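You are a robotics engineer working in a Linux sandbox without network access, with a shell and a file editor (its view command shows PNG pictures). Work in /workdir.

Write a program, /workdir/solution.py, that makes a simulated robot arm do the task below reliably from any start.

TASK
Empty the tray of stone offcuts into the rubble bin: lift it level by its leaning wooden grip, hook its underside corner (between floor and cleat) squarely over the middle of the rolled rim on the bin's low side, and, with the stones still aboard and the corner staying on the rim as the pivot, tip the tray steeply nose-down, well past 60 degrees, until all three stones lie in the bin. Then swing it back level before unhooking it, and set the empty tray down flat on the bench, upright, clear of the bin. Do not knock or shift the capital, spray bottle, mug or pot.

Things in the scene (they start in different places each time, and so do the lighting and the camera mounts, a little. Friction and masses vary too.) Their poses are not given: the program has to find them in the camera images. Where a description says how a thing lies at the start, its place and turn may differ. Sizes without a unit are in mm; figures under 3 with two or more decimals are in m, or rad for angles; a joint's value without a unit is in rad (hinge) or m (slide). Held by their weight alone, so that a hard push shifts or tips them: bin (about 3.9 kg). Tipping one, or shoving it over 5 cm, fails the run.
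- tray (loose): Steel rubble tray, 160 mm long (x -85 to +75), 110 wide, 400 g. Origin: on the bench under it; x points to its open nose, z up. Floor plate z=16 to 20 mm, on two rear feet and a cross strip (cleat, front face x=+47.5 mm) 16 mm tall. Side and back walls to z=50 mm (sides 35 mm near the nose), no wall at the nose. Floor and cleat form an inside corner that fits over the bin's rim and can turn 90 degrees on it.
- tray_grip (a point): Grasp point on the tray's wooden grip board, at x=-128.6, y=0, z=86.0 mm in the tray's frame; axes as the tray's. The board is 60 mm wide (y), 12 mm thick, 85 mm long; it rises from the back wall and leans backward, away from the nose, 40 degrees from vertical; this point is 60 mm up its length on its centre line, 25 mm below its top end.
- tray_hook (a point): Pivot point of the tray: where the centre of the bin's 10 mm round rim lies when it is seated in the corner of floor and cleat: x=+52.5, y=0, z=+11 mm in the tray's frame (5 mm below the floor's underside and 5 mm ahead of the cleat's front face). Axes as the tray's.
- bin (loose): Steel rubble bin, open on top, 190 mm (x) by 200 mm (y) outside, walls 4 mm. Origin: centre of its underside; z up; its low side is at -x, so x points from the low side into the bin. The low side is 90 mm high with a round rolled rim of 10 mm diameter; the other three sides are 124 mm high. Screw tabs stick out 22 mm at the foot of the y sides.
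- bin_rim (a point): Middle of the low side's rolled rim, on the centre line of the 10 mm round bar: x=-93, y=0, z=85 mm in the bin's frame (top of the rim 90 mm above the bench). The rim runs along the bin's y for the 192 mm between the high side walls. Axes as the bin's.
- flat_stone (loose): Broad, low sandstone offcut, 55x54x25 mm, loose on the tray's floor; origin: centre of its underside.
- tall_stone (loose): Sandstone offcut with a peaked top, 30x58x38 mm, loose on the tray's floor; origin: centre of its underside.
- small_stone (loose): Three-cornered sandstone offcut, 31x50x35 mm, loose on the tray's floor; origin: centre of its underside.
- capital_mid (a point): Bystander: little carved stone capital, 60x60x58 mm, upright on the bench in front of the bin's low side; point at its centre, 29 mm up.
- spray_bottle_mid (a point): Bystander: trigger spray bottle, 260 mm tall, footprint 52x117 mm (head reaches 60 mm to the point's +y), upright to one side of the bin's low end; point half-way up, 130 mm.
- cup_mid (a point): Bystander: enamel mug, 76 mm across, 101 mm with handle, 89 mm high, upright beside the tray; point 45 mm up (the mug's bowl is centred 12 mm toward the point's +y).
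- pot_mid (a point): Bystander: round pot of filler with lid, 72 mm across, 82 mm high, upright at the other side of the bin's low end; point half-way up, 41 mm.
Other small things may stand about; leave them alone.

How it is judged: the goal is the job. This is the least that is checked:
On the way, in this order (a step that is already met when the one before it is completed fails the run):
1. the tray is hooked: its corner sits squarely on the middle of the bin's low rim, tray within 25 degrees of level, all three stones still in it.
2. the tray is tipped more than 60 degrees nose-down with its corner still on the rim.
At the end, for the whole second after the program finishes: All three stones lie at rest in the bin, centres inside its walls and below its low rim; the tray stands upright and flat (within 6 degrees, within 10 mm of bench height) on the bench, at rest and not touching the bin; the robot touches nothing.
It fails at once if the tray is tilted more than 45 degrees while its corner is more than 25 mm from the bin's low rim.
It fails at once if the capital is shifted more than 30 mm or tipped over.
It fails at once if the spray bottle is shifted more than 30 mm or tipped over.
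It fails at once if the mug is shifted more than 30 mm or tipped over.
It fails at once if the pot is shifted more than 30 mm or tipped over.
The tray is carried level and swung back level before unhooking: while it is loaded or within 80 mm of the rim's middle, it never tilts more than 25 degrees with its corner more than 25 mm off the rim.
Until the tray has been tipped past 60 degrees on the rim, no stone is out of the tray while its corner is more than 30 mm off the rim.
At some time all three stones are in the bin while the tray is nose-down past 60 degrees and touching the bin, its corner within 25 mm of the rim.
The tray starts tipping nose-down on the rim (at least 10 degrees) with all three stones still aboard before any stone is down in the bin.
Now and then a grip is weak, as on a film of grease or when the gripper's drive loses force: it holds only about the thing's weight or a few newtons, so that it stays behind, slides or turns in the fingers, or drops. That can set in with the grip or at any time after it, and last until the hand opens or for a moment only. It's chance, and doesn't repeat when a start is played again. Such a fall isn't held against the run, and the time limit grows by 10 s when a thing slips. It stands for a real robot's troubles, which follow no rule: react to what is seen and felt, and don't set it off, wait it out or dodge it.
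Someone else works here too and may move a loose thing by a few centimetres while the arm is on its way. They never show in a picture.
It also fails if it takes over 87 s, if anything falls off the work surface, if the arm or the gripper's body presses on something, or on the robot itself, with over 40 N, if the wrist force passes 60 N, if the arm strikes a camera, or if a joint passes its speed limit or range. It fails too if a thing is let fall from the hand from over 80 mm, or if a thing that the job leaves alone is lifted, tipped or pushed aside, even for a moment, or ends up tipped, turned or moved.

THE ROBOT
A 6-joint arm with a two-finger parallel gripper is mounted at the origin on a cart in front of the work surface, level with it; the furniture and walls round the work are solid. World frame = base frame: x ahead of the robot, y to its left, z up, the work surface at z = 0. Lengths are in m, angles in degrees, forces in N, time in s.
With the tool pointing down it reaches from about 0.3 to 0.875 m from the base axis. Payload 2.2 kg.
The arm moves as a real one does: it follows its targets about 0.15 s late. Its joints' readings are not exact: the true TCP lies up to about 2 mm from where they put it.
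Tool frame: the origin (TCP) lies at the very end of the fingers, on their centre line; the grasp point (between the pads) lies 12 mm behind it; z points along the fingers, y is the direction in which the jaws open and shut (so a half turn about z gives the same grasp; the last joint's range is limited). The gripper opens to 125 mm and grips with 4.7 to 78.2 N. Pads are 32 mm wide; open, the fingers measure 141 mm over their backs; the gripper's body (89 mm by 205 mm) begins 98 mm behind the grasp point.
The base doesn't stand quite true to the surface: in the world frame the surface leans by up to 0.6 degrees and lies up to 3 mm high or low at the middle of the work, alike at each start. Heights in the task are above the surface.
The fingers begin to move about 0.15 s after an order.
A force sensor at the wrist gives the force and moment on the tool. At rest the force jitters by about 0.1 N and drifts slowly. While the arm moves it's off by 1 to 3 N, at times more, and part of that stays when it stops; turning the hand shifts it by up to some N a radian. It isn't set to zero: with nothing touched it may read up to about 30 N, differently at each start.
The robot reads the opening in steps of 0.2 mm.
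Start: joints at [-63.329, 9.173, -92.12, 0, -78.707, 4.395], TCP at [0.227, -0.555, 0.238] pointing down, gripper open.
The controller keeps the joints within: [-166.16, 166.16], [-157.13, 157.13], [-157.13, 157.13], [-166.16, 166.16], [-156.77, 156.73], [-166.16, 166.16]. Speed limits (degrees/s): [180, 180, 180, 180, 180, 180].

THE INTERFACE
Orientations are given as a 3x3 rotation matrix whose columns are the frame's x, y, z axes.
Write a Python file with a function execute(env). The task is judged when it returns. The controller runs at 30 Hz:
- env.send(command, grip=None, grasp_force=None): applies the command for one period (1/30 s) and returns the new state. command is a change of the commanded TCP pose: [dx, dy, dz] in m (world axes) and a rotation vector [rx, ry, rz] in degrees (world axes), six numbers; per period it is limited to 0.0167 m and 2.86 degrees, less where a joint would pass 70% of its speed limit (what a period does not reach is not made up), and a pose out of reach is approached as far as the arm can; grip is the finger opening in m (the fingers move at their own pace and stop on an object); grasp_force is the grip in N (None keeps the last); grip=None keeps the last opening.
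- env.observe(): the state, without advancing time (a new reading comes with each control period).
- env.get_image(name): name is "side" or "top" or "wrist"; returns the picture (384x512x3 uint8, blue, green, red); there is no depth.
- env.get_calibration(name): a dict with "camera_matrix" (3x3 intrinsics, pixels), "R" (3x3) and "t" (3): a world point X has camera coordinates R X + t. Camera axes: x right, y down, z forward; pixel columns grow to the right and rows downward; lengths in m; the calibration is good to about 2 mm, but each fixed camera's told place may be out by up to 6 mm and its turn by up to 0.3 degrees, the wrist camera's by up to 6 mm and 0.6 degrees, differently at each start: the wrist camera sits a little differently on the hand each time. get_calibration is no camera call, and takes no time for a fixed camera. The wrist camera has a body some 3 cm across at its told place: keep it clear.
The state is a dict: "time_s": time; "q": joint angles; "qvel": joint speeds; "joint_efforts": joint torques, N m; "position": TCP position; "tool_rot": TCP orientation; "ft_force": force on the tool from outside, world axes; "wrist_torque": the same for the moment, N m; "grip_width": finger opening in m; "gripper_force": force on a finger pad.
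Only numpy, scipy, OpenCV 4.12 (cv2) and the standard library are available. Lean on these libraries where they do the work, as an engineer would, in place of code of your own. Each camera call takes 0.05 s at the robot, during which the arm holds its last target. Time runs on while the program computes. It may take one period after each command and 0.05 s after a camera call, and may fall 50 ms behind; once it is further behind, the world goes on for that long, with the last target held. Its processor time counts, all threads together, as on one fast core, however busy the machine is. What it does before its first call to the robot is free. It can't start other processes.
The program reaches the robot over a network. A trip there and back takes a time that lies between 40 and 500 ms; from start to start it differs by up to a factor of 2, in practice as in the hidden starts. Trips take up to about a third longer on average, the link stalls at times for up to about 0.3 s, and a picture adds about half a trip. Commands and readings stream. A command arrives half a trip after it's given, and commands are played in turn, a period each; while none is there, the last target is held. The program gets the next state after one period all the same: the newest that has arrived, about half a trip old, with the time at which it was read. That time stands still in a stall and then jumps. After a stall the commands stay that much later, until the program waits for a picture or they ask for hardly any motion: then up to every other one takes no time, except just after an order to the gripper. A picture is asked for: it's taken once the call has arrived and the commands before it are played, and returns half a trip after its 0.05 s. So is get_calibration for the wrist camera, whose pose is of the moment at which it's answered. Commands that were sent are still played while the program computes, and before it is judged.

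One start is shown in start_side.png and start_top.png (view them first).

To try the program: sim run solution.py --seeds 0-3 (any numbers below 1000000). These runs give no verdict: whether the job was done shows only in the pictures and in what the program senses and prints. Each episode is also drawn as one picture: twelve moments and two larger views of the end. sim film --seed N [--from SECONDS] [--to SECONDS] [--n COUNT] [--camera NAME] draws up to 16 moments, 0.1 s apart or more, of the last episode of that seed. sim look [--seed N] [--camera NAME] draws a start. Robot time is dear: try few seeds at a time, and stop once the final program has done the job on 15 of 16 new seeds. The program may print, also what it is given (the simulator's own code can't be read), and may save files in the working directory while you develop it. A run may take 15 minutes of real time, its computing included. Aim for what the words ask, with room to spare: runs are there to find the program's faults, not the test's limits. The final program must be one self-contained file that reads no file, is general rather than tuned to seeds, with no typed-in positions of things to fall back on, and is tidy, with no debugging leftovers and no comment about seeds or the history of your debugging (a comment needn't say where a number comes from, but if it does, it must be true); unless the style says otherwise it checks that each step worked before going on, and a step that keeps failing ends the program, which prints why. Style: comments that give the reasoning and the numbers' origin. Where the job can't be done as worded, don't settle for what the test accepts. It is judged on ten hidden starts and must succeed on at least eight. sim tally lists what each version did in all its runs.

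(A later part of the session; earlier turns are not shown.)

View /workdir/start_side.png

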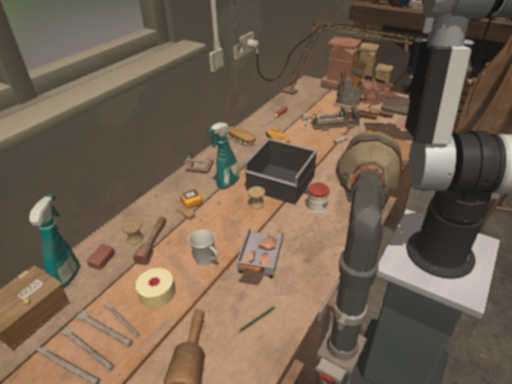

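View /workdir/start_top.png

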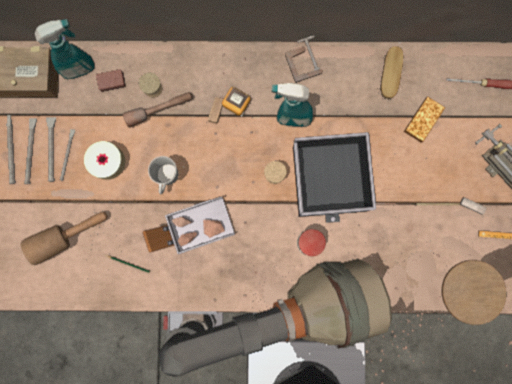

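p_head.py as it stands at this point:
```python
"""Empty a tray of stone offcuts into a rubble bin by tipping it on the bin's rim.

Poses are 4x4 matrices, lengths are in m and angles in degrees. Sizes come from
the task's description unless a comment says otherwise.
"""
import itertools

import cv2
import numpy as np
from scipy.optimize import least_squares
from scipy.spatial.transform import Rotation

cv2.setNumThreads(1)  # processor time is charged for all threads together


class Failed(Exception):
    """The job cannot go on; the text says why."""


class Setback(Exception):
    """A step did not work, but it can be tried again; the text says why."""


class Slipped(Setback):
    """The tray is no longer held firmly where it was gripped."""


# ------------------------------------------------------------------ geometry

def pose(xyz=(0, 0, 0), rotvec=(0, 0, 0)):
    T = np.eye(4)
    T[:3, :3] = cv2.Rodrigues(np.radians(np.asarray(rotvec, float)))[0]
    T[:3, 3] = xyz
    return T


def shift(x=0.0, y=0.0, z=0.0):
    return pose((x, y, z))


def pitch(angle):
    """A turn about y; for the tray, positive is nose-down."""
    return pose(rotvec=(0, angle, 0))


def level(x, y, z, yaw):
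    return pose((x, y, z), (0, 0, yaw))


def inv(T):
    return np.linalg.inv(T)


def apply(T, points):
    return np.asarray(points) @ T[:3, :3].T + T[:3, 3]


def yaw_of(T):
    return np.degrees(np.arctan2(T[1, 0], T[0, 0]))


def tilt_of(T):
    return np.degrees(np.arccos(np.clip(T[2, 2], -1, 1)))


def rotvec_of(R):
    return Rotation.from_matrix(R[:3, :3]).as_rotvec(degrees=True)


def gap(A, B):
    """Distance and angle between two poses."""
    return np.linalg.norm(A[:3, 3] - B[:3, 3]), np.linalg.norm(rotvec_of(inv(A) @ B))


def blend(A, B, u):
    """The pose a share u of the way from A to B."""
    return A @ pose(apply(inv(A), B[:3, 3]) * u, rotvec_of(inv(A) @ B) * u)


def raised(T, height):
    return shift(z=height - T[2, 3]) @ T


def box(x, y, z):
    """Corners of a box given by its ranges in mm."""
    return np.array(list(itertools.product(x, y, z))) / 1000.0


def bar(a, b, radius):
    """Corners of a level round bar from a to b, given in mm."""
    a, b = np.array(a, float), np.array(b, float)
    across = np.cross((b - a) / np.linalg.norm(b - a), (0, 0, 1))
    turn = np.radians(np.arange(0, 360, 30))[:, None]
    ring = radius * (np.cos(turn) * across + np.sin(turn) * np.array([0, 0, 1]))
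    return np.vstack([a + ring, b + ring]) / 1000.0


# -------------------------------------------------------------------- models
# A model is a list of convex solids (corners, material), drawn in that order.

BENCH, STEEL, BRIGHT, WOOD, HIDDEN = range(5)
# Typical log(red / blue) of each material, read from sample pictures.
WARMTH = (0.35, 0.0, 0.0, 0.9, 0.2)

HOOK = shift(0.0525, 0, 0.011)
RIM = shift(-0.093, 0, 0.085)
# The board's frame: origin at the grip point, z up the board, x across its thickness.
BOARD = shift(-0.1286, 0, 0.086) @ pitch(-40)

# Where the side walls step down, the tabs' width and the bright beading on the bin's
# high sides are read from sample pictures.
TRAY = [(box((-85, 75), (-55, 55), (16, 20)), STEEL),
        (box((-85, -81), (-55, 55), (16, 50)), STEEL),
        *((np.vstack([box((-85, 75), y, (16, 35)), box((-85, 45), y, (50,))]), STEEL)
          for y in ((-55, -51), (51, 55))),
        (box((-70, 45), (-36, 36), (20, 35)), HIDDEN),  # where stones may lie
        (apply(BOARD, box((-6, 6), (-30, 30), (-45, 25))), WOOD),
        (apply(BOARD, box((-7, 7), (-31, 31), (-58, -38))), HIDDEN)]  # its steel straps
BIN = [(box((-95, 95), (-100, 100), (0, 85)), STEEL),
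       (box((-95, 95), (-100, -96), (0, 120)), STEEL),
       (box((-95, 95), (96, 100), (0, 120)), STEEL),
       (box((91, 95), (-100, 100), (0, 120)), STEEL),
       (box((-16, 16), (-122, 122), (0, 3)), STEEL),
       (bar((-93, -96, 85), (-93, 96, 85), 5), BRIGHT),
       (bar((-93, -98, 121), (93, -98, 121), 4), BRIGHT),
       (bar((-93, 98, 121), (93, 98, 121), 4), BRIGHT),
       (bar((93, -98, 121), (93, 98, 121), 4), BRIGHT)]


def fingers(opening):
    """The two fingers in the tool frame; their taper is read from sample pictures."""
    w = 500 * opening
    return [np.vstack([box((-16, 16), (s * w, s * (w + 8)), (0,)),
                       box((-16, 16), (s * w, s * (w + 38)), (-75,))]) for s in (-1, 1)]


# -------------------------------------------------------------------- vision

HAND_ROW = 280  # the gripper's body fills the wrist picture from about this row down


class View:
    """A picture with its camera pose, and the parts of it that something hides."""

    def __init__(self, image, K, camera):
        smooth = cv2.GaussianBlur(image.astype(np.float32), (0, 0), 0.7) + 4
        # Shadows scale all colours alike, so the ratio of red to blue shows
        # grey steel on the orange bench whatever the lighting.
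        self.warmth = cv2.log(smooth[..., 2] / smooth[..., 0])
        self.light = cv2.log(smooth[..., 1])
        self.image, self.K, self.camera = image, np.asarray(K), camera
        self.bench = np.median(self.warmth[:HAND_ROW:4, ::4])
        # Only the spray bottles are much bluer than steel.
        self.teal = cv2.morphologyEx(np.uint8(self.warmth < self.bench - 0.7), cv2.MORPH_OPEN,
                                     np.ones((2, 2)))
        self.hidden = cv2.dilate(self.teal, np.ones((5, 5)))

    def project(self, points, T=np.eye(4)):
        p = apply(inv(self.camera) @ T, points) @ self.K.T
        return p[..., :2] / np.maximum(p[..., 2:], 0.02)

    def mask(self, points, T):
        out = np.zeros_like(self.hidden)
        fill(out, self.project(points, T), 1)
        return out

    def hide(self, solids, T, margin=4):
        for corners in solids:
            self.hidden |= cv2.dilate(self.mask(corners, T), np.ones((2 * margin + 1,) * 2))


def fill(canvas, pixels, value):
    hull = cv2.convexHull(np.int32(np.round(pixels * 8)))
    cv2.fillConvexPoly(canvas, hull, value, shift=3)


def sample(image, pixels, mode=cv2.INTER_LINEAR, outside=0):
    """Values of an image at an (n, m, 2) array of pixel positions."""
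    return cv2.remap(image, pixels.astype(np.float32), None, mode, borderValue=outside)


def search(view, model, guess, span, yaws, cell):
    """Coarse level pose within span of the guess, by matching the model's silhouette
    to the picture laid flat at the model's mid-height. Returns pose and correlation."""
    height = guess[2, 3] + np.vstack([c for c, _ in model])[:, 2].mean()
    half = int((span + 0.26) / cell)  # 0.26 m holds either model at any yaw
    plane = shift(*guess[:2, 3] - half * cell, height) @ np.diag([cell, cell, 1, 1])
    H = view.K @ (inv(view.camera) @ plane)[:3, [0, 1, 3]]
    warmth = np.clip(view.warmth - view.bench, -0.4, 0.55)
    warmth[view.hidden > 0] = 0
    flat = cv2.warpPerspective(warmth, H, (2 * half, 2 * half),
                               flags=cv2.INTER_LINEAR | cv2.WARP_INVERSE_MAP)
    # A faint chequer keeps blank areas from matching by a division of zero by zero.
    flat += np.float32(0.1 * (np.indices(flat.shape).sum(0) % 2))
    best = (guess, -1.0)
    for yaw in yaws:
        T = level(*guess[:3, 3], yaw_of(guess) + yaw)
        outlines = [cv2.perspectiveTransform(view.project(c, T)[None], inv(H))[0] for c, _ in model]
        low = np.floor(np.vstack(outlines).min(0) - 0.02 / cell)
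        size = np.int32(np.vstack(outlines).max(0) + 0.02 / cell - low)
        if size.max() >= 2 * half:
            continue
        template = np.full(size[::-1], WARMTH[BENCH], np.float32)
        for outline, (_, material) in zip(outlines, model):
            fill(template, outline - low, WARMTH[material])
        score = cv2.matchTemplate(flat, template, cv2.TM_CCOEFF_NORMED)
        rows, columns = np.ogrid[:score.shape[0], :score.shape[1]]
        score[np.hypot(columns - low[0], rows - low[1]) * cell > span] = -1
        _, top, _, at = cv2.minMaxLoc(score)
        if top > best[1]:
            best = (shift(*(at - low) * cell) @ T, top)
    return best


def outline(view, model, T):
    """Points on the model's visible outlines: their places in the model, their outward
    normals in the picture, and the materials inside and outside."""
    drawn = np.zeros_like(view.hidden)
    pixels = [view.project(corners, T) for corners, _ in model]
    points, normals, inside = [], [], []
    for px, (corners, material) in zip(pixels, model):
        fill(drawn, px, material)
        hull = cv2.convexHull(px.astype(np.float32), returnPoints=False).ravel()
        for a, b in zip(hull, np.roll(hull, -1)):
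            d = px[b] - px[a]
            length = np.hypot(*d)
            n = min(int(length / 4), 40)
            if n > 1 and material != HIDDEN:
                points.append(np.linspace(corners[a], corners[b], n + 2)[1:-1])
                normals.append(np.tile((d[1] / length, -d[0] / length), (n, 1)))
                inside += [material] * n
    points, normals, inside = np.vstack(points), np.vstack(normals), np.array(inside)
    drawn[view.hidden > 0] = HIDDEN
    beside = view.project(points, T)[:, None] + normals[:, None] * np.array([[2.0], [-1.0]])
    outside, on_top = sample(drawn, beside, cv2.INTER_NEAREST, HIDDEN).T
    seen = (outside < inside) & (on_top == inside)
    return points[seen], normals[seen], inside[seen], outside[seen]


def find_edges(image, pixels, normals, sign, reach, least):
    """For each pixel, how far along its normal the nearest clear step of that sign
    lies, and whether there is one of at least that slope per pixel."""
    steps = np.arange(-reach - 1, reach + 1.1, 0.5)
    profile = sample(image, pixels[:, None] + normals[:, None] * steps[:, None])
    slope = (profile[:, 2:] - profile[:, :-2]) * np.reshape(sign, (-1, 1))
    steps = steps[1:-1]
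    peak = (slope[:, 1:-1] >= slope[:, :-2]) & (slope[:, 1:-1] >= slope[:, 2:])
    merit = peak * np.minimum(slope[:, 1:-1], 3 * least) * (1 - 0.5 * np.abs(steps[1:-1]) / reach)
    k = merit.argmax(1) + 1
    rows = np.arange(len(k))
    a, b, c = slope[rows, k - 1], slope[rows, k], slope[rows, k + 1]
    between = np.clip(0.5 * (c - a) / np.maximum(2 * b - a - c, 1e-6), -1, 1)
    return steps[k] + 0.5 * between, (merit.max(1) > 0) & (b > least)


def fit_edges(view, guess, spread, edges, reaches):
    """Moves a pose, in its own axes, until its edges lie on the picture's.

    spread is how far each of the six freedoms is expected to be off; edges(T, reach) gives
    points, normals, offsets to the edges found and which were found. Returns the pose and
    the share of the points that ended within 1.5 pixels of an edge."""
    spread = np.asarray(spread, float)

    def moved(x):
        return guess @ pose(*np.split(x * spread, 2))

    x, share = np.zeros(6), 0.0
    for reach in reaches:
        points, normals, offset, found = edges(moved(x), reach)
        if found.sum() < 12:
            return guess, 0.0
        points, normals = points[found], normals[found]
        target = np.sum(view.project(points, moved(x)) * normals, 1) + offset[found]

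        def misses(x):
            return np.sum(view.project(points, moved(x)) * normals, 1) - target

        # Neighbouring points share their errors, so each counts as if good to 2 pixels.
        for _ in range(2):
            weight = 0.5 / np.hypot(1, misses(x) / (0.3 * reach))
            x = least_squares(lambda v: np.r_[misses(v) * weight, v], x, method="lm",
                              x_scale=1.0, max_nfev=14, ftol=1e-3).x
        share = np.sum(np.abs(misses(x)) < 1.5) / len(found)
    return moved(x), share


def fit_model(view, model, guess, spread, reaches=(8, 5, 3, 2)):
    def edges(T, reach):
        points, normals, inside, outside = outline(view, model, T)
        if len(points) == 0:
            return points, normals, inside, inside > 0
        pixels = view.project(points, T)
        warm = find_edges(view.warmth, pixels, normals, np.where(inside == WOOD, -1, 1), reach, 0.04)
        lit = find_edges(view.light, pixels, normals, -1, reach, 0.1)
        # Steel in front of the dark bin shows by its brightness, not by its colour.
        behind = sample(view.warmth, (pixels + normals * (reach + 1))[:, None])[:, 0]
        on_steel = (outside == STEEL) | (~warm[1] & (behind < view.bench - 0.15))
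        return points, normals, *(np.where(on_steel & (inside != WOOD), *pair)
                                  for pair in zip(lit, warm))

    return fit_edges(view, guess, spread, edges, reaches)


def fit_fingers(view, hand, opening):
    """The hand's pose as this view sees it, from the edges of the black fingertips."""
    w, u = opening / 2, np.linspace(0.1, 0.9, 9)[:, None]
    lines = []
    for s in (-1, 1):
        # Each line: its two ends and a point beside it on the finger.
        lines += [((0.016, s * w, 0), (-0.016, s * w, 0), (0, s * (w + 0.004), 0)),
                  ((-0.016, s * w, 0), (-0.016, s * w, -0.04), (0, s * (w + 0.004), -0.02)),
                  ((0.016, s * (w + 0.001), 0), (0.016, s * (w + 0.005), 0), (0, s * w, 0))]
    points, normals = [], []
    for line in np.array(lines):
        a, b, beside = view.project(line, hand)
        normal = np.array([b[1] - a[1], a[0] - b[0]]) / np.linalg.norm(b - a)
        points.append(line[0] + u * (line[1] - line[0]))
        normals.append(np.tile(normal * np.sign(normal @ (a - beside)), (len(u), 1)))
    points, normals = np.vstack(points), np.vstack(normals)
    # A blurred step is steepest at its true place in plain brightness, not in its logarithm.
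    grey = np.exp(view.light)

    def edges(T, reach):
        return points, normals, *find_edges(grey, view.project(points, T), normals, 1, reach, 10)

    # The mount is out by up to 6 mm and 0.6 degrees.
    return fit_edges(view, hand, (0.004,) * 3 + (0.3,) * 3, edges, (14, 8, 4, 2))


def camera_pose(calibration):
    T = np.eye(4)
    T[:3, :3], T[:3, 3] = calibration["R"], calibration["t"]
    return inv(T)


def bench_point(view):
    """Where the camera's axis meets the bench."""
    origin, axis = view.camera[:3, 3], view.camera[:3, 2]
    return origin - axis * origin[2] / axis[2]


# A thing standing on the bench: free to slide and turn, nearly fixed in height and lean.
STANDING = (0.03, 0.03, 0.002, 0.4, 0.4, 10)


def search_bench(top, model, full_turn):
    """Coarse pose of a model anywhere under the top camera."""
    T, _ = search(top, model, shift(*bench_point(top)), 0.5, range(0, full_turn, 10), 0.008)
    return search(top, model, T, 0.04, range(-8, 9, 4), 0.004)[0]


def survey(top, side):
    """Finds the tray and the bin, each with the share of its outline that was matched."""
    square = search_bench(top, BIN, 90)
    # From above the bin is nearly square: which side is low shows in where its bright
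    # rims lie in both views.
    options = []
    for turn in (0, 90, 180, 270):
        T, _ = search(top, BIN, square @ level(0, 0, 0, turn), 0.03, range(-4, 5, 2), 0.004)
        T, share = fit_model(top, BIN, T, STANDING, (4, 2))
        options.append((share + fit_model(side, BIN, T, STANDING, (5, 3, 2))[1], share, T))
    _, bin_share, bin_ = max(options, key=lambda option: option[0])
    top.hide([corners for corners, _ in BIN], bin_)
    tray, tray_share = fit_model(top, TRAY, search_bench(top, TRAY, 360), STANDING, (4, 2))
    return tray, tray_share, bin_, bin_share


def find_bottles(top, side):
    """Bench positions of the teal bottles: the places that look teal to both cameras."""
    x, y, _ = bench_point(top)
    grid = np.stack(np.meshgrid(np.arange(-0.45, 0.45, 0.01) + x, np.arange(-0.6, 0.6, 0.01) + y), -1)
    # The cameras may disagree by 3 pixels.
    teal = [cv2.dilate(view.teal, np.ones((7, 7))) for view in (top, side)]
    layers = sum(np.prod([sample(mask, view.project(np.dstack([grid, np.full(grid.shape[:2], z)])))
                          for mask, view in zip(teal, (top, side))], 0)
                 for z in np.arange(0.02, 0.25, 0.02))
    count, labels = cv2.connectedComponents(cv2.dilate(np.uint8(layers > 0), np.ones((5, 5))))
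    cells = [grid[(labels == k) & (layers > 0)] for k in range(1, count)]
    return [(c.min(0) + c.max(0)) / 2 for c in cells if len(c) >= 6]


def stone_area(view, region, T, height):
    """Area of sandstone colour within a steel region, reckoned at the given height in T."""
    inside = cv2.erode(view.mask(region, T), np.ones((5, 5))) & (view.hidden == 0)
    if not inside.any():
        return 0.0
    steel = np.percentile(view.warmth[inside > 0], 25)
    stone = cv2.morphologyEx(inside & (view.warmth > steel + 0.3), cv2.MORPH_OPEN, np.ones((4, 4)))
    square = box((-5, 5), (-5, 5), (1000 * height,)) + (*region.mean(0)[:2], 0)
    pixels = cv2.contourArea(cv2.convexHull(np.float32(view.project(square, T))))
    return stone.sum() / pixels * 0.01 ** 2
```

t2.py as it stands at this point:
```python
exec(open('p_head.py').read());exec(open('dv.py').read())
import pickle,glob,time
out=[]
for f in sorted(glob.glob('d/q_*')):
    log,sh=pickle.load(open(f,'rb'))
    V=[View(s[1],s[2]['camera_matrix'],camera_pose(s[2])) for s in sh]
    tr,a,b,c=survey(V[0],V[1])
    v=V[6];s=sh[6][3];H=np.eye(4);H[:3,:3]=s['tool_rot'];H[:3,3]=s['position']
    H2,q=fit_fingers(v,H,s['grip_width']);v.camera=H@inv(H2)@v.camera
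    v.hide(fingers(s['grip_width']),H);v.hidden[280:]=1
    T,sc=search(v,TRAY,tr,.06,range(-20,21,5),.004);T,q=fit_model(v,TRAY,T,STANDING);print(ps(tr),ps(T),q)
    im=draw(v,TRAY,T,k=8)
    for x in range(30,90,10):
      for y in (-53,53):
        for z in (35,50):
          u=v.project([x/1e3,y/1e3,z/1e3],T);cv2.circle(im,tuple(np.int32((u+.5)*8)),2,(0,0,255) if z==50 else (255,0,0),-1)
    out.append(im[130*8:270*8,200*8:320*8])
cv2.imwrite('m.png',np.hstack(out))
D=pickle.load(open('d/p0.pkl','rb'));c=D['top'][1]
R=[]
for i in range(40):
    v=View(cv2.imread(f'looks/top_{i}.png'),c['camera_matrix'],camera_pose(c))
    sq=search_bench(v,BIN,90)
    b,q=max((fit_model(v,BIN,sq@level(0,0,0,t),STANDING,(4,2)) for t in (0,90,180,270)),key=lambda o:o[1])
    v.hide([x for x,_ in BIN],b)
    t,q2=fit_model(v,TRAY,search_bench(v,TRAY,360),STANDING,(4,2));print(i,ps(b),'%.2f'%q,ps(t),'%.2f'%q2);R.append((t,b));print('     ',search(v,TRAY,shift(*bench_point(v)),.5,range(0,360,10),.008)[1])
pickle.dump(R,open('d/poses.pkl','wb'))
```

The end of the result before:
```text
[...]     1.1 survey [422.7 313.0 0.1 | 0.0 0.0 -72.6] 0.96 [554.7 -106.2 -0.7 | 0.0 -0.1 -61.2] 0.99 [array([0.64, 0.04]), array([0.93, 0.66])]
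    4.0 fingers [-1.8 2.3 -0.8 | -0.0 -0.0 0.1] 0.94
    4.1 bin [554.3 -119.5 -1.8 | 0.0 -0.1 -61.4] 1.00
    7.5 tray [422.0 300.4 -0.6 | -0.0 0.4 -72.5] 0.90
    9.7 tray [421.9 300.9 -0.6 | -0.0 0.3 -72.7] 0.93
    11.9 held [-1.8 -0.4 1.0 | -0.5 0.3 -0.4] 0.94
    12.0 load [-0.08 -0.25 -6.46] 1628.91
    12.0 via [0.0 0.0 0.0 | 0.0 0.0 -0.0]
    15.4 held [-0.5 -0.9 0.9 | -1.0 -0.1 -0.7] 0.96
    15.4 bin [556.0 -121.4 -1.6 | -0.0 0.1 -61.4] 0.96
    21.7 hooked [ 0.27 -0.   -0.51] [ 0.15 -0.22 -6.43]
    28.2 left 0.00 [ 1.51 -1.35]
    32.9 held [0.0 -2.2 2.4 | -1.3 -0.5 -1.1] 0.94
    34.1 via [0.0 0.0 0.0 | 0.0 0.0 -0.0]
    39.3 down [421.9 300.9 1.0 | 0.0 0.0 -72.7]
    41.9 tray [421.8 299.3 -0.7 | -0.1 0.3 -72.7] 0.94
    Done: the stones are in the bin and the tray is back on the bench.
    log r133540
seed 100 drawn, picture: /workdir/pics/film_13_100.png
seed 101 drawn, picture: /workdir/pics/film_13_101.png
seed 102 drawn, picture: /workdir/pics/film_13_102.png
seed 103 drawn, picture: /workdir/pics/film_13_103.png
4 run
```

```bash
cd /workdir; for s in 100 $(seq 40 79); do f=$(sim look --seed $s --camera top | awk '{print $2}'); mv $f looks/top_$s.png; done; python3 -c "
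import cv2,numpy as np,pickle
a=cv2.imread('looks/top_100.png');b=pickle.load(open('d/r133540.pkl','rb'))[1][5][1]
w=lambda i:cv2.cvtColor(np.clip(np.log((i[...,2]+4.)/(i[...,0]+4.))*200+50,0,255).astype('u1'),cv2.COLOR_GRAY2BGR)
cv2.imwrite('m.png',cv2.resize(np.vstack([np.hstack([a,w(a)]),np.hstack([b,w(b)])]),None,fx=1.6,fy=1.6))"
```

View /workdir/m.png

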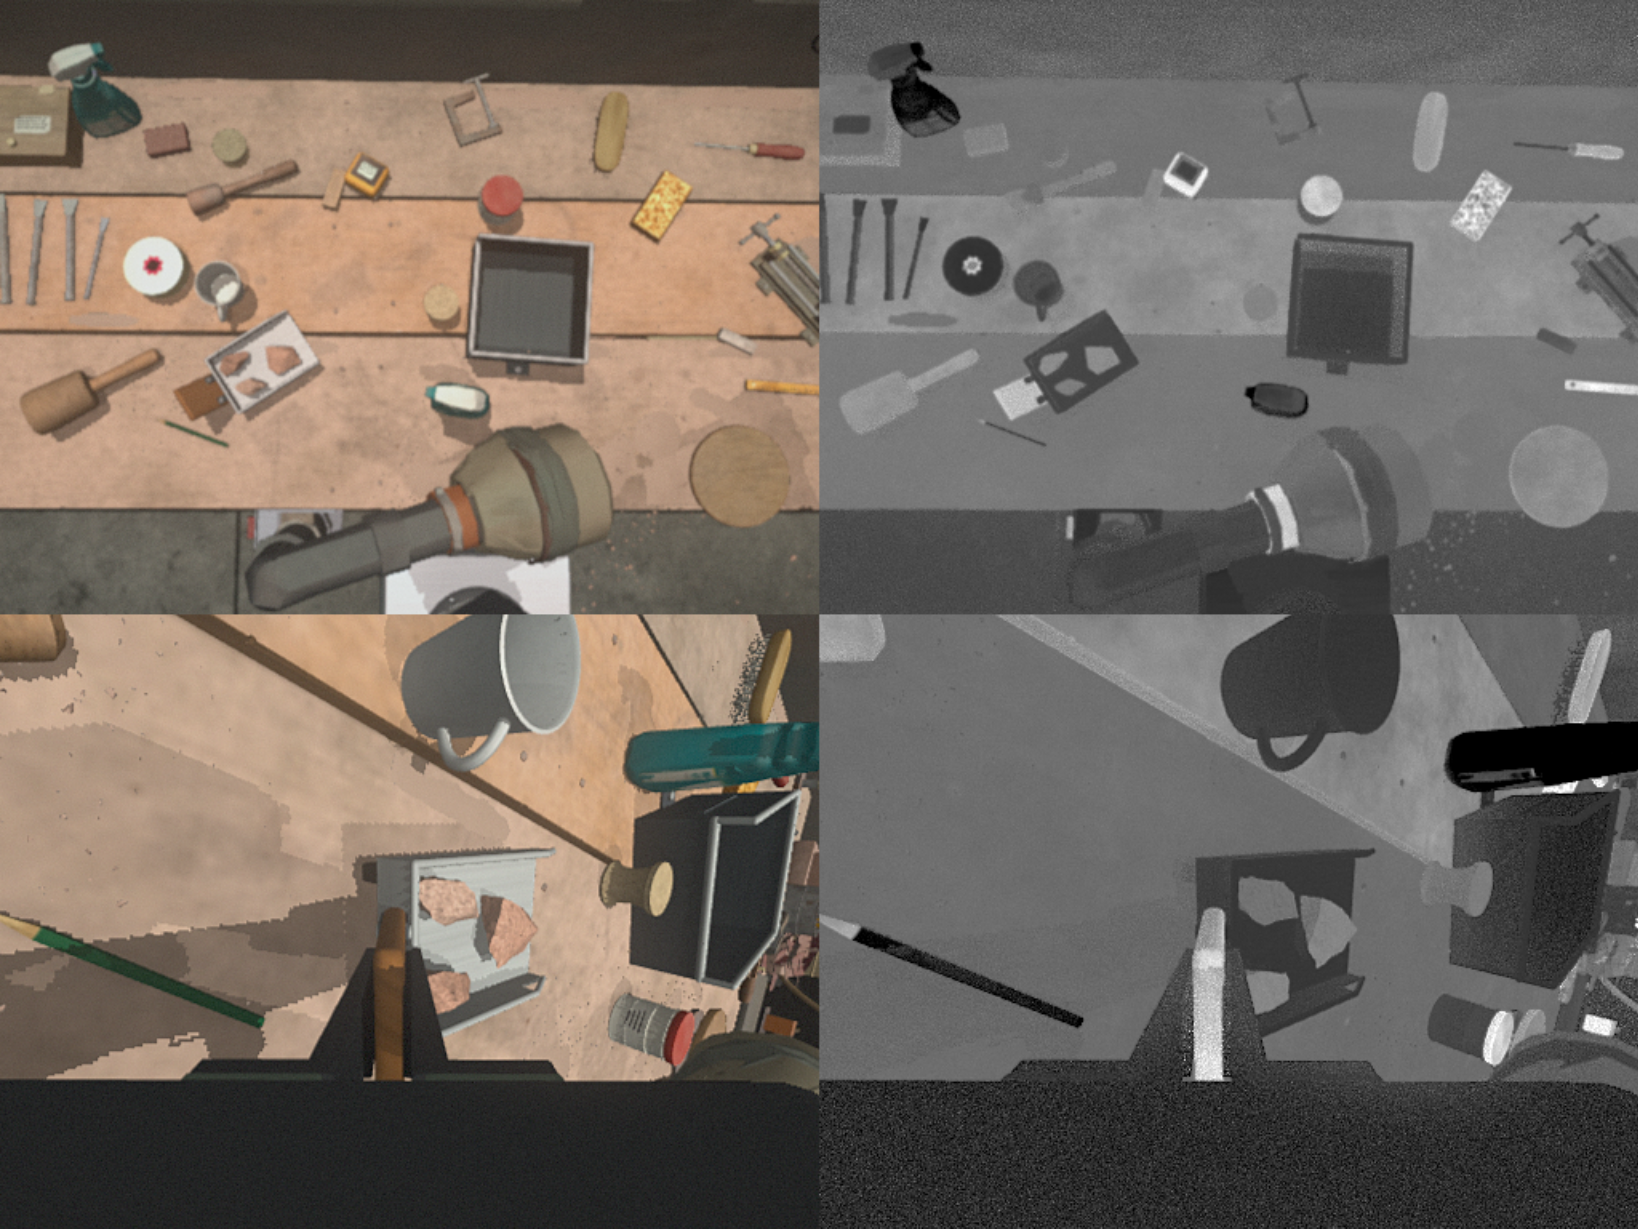

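```bash
cd /workdir; python3 - <<'E'
s=open('p_head.py').read()
s=s.replace('''    """Coarse level pose within span of the guess, by matching the model's silhouette
    to the picture laid flat at the model's mid-height. Returns pose and correlation."""''','''    """Coarse level poses within span of the guess, one for each yaw and the best first, by
    matching the model's silhouette to the picture laid flat at the model's mid-height."""''')
s=s.replace("    best = (guess, -1.0)\n","    matches = [(guess, -1.0)]\n")
s=s.replace('''        if top > best[1]:
            best = (shift(*(at - low) * cell) @ T, top)
    return best
''','''        matches.append((shift(*(at - low) * cell) @ T, top))
    return [T for T, _ in sorted(matches, key=lambda match: -match[1])]
''')
a=s.index("def search_bench");b=s.index("def find_bottles")
s=s[:a]+'''def best_fit(fits):
    return max(fits, key=lambda fit: fit[1])


def confirm_in_both(top, side, model, guesses):
    """Of the coarse poses, the one whose outline both fixed cameras bear out best."""
    fits = []
    for guess in guesses:
        T = search(top, model, guess, 0.04, range(-8, 9, 4), 0.004)[0]
        T, share = fit_model(top, model, T, STANDING, (4, 2))
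        fits.append((T, (2 * share + fit_model(side, model, T, STANDING, (5, 3, 2))[1]) / 3))
    return best_fit(fits)


def survey(top, side):
    """Fits of the tray and of the bin, wherever they stand under the top camera."""
    middle = shift(*bench_point(top))
    # From above the bin is nearly square: which side is low shows in where its bright
    # rims lie in the two views.
    square = search(top, BIN, middle, 0.5, range(0, 90, 10), 0.008)[0]
    bin_fit = confirm_in_both(top, side, BIN, [square @ level(0, 0, 0, k * 90) for k in range(4)])
    # The bin with the red pot beside it resembles the tray with its board, so it is left out.
    top.hide([corners for corners, _ in BIN], bin_fit[0])
    guesses = []
    for T in search(top, TRAY, middle, 0.5, range(0, 360, 10), 0.008):
        if gap(T, bin_fit[0])[0] > 0.15 and all(gap(T, other)[0] > 0.05 for other in guesses):
            guesses.append(T)
    return confirm_in_both(top, side, TRAY, guesses[:3]), bin_fit


'''+s[b:]
a=s.index("def stone_area")
s=s[:a]+'''def stone_area(view, region, T):
    """Area of sandstone in a level patch of steel, given by its corners in the frame T."""
    patch = view.mask(region, T)
    inside = cv2.erode(patch, np.ones((5, 5))) & (view.hidden == 0)
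    if not inside.any():
        return 0.0
    # Stone is warmer than the steel, and lighter than the bin's walls, which look warm too.
    steel = np.percentile(view.warmth[inside > 0], 25)
    stone = inside & (view.warmth > steel + 0.2) & (view.image[..., 2] > 75)
    stone = cv2.morphologyEx(stone, cv2.MORPH_OPEN, np.ones((4, 4)))
    return stone.sum() / patch.sum() * np.prod(np.ptp(region[:, :2], axis=0))
'''
open('p_head.py','w').write(s)
E
cat > t2.py <<'E'
exec(open('p_head.py').read());exec(open('dv.py').read())
import pickle,glob,time
D=pickle.load(open('d/p0.pkl','rb'));c=D['top'][1]
for i in list(range(80))+[100]:
    v=View(cv2.imread(f'looks/top_{i}.png'),c['camera_matrix'],camera_pose(c))
    v2=View(cv2.imread(f'looks/top_{i}.png'),c['camera_matrix'],camera_pose(c))
    t0=time.process_time();(t,a),(b,q)=survey(v,v2)
    if a<.78 or q<.8 or abs(yaw_of(b)+78)>25 or abs(yaw_of(t)+78)>28 or i==100:print(i,ps(t),'%.2f'%a,ps(b),'%.2f'%q,time.process_time()-t0)
for f in sorted(glob.glob('d/r*')):
    sh=pickle.load(open(f,'rb'))[1];V=[View(s[1],s[3]['camera_matrix'],camera_pose(s[3])) for s in sh[:2]]
    (t,a),(b,q)=survey(*V);print(f,ps(t),'%.2f'%a,ps(b),'%.2f'%q)
E
OMP_NUM_THREADS=1 OPENBLAS_NUM_THREADS=1 python3 t2.py
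```

```text
0 [486.7 337.1 0.1 | -0.0 0.0 -75.6] 0.78 [608.1 -10.9 -0.3 | 0.1 -0.0 -95.4] 0.99 0.33210172799999993
11 [465.2 302.4 0.2 | 0.0 0.0 -96.2] 0.73 [533.3 -81.2 -0.1 | -0.0 -0.1 -94.9] 1.00 0.32959338199999966
16 [550.3 269.8 0.0 | -0.0 0.0 -49.5] 0.85 [589.7 -86.7 -1.0 | -0.0 -0.1 -81.4] 0.83 0.47731304399999974
18 [464.8 166.6 0.1 | 0.0 0.0 -93.8] 0.94 [631.1 -177.5 -1.1 | 0.1 -0.0 -92.2] 0.78 0.2900812619999993
19 [483.2 288.6 0.0 | -0.0 0.0 -76.2] 0.90 [621.8 -115.4 -1.1 | 0.1 -0.1 -92.2] 0.79 0.3736829710000009
28 [475.1 270.0 0.1 | -0.0 0.0 -59.5] 0.74 [631.3 -8.1 -0.2 | 0.1 0.0 -93.0] 0.99 0.2937819810000004
54 [452.1 298.4 0.1 | -0.0 0.0 -94.2] 0.94 [559.2 -89.7 -0.3 | 0.0 -0.0 111.9] 0.76 0.5240389080000014
59 [482.1 224.1 0.1 | -0.0 0.0 -64.9] 0.91 [570.9 -26.9 -0.0 | 0.0 0.1 100.5] 0.91 0.31350233399999894
65 [592.7 229.0 0.1 | -0.0 0.0 -116.9] 0.81 [550.3 -63.4 -0.9 | -0.0 -0.1 -85.9] 0.98 0.3387898420000006
67 [558.0 343.8 -0.0 | 0.0 0.0 -83.1] 0.90 [566.4 -127.8 -0.8 | -0.0 -0.1 -84.4] 0.74 0.41770397300000184
75 [490.9 399.0 -0.0 | -0.0 0.0 -48.7] 0.91 [547.8 -59.4 -1.1 | -0.0 -0.1 -75.5] 0.77 0.520195729000001
100 [496.2 403.2 0.1 | -0.0 0.0 -57.1] 0.87 [592.3 -43.7 -0.7 | -0.0 -0.0 -94.2] 1.00 0.41123185299999676
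d/r103731.pkl [546.0 277.5 0.1 | -0.0 0.0 -93.0] 0.91 [551.9 -25.3 -0.1 | 0.0 -0.0 -82.5] 0.92
d/r112800.pkl [488.0 290.8 0.1 | -0.0 0.0 -86.0] 0.95 [592.9 -104.8 -0.5 | -0.0 -0.1 -72.0] 0.95
d/r128719.pkl [440.2 246.2 0.1 | -0.0 0.0 -54.6] 0.82 [541.0 -61.1 -0.7 | -0.0 -0.1 -70.3] 0.97
d/r133540.pkl [422.7 313.0 0.1 | 0.0 0.0 -72.6] 0.98 [554.7 -106.2 -0.7 | -0.0 -0.1 -61.2] 0.93
d/r142952.pkl [483.1 254.5 0.1 | 0.0 0.0 -84.1] 0.89 [561.3 -37.3 -0.4 | -0.0 -0.0 -57.7] 0.97
d/r148533.pkl [486.7 337.1 0.1 | -0.0 0.0 -75.6] 0.83 [608.1 -10.9 -0.3 | 0.1 -0.0 -95.4] 0.89
d/r154883.pkl [549.2 280.6 0.2 | -0.0 -0.0 -89.5] 0.86 [640.0 -194.2 -0.3 | 0.1 -0.1 -84.0] 0.93
d/r156950.pkl [470.4 296.1 0.1 | -0.0 0.0 -102.0] 0.90 [701.9 -14.5 -0.1 | 0.2 0.0 -85.3] 0.93
d/r174692.pkl [481.5 233.5 0.1 | -0.0 0.0 -77.1] 0.89 [577.9 -67.4 0.1 | 0.0 -0.0 -93.4] 0.93
```

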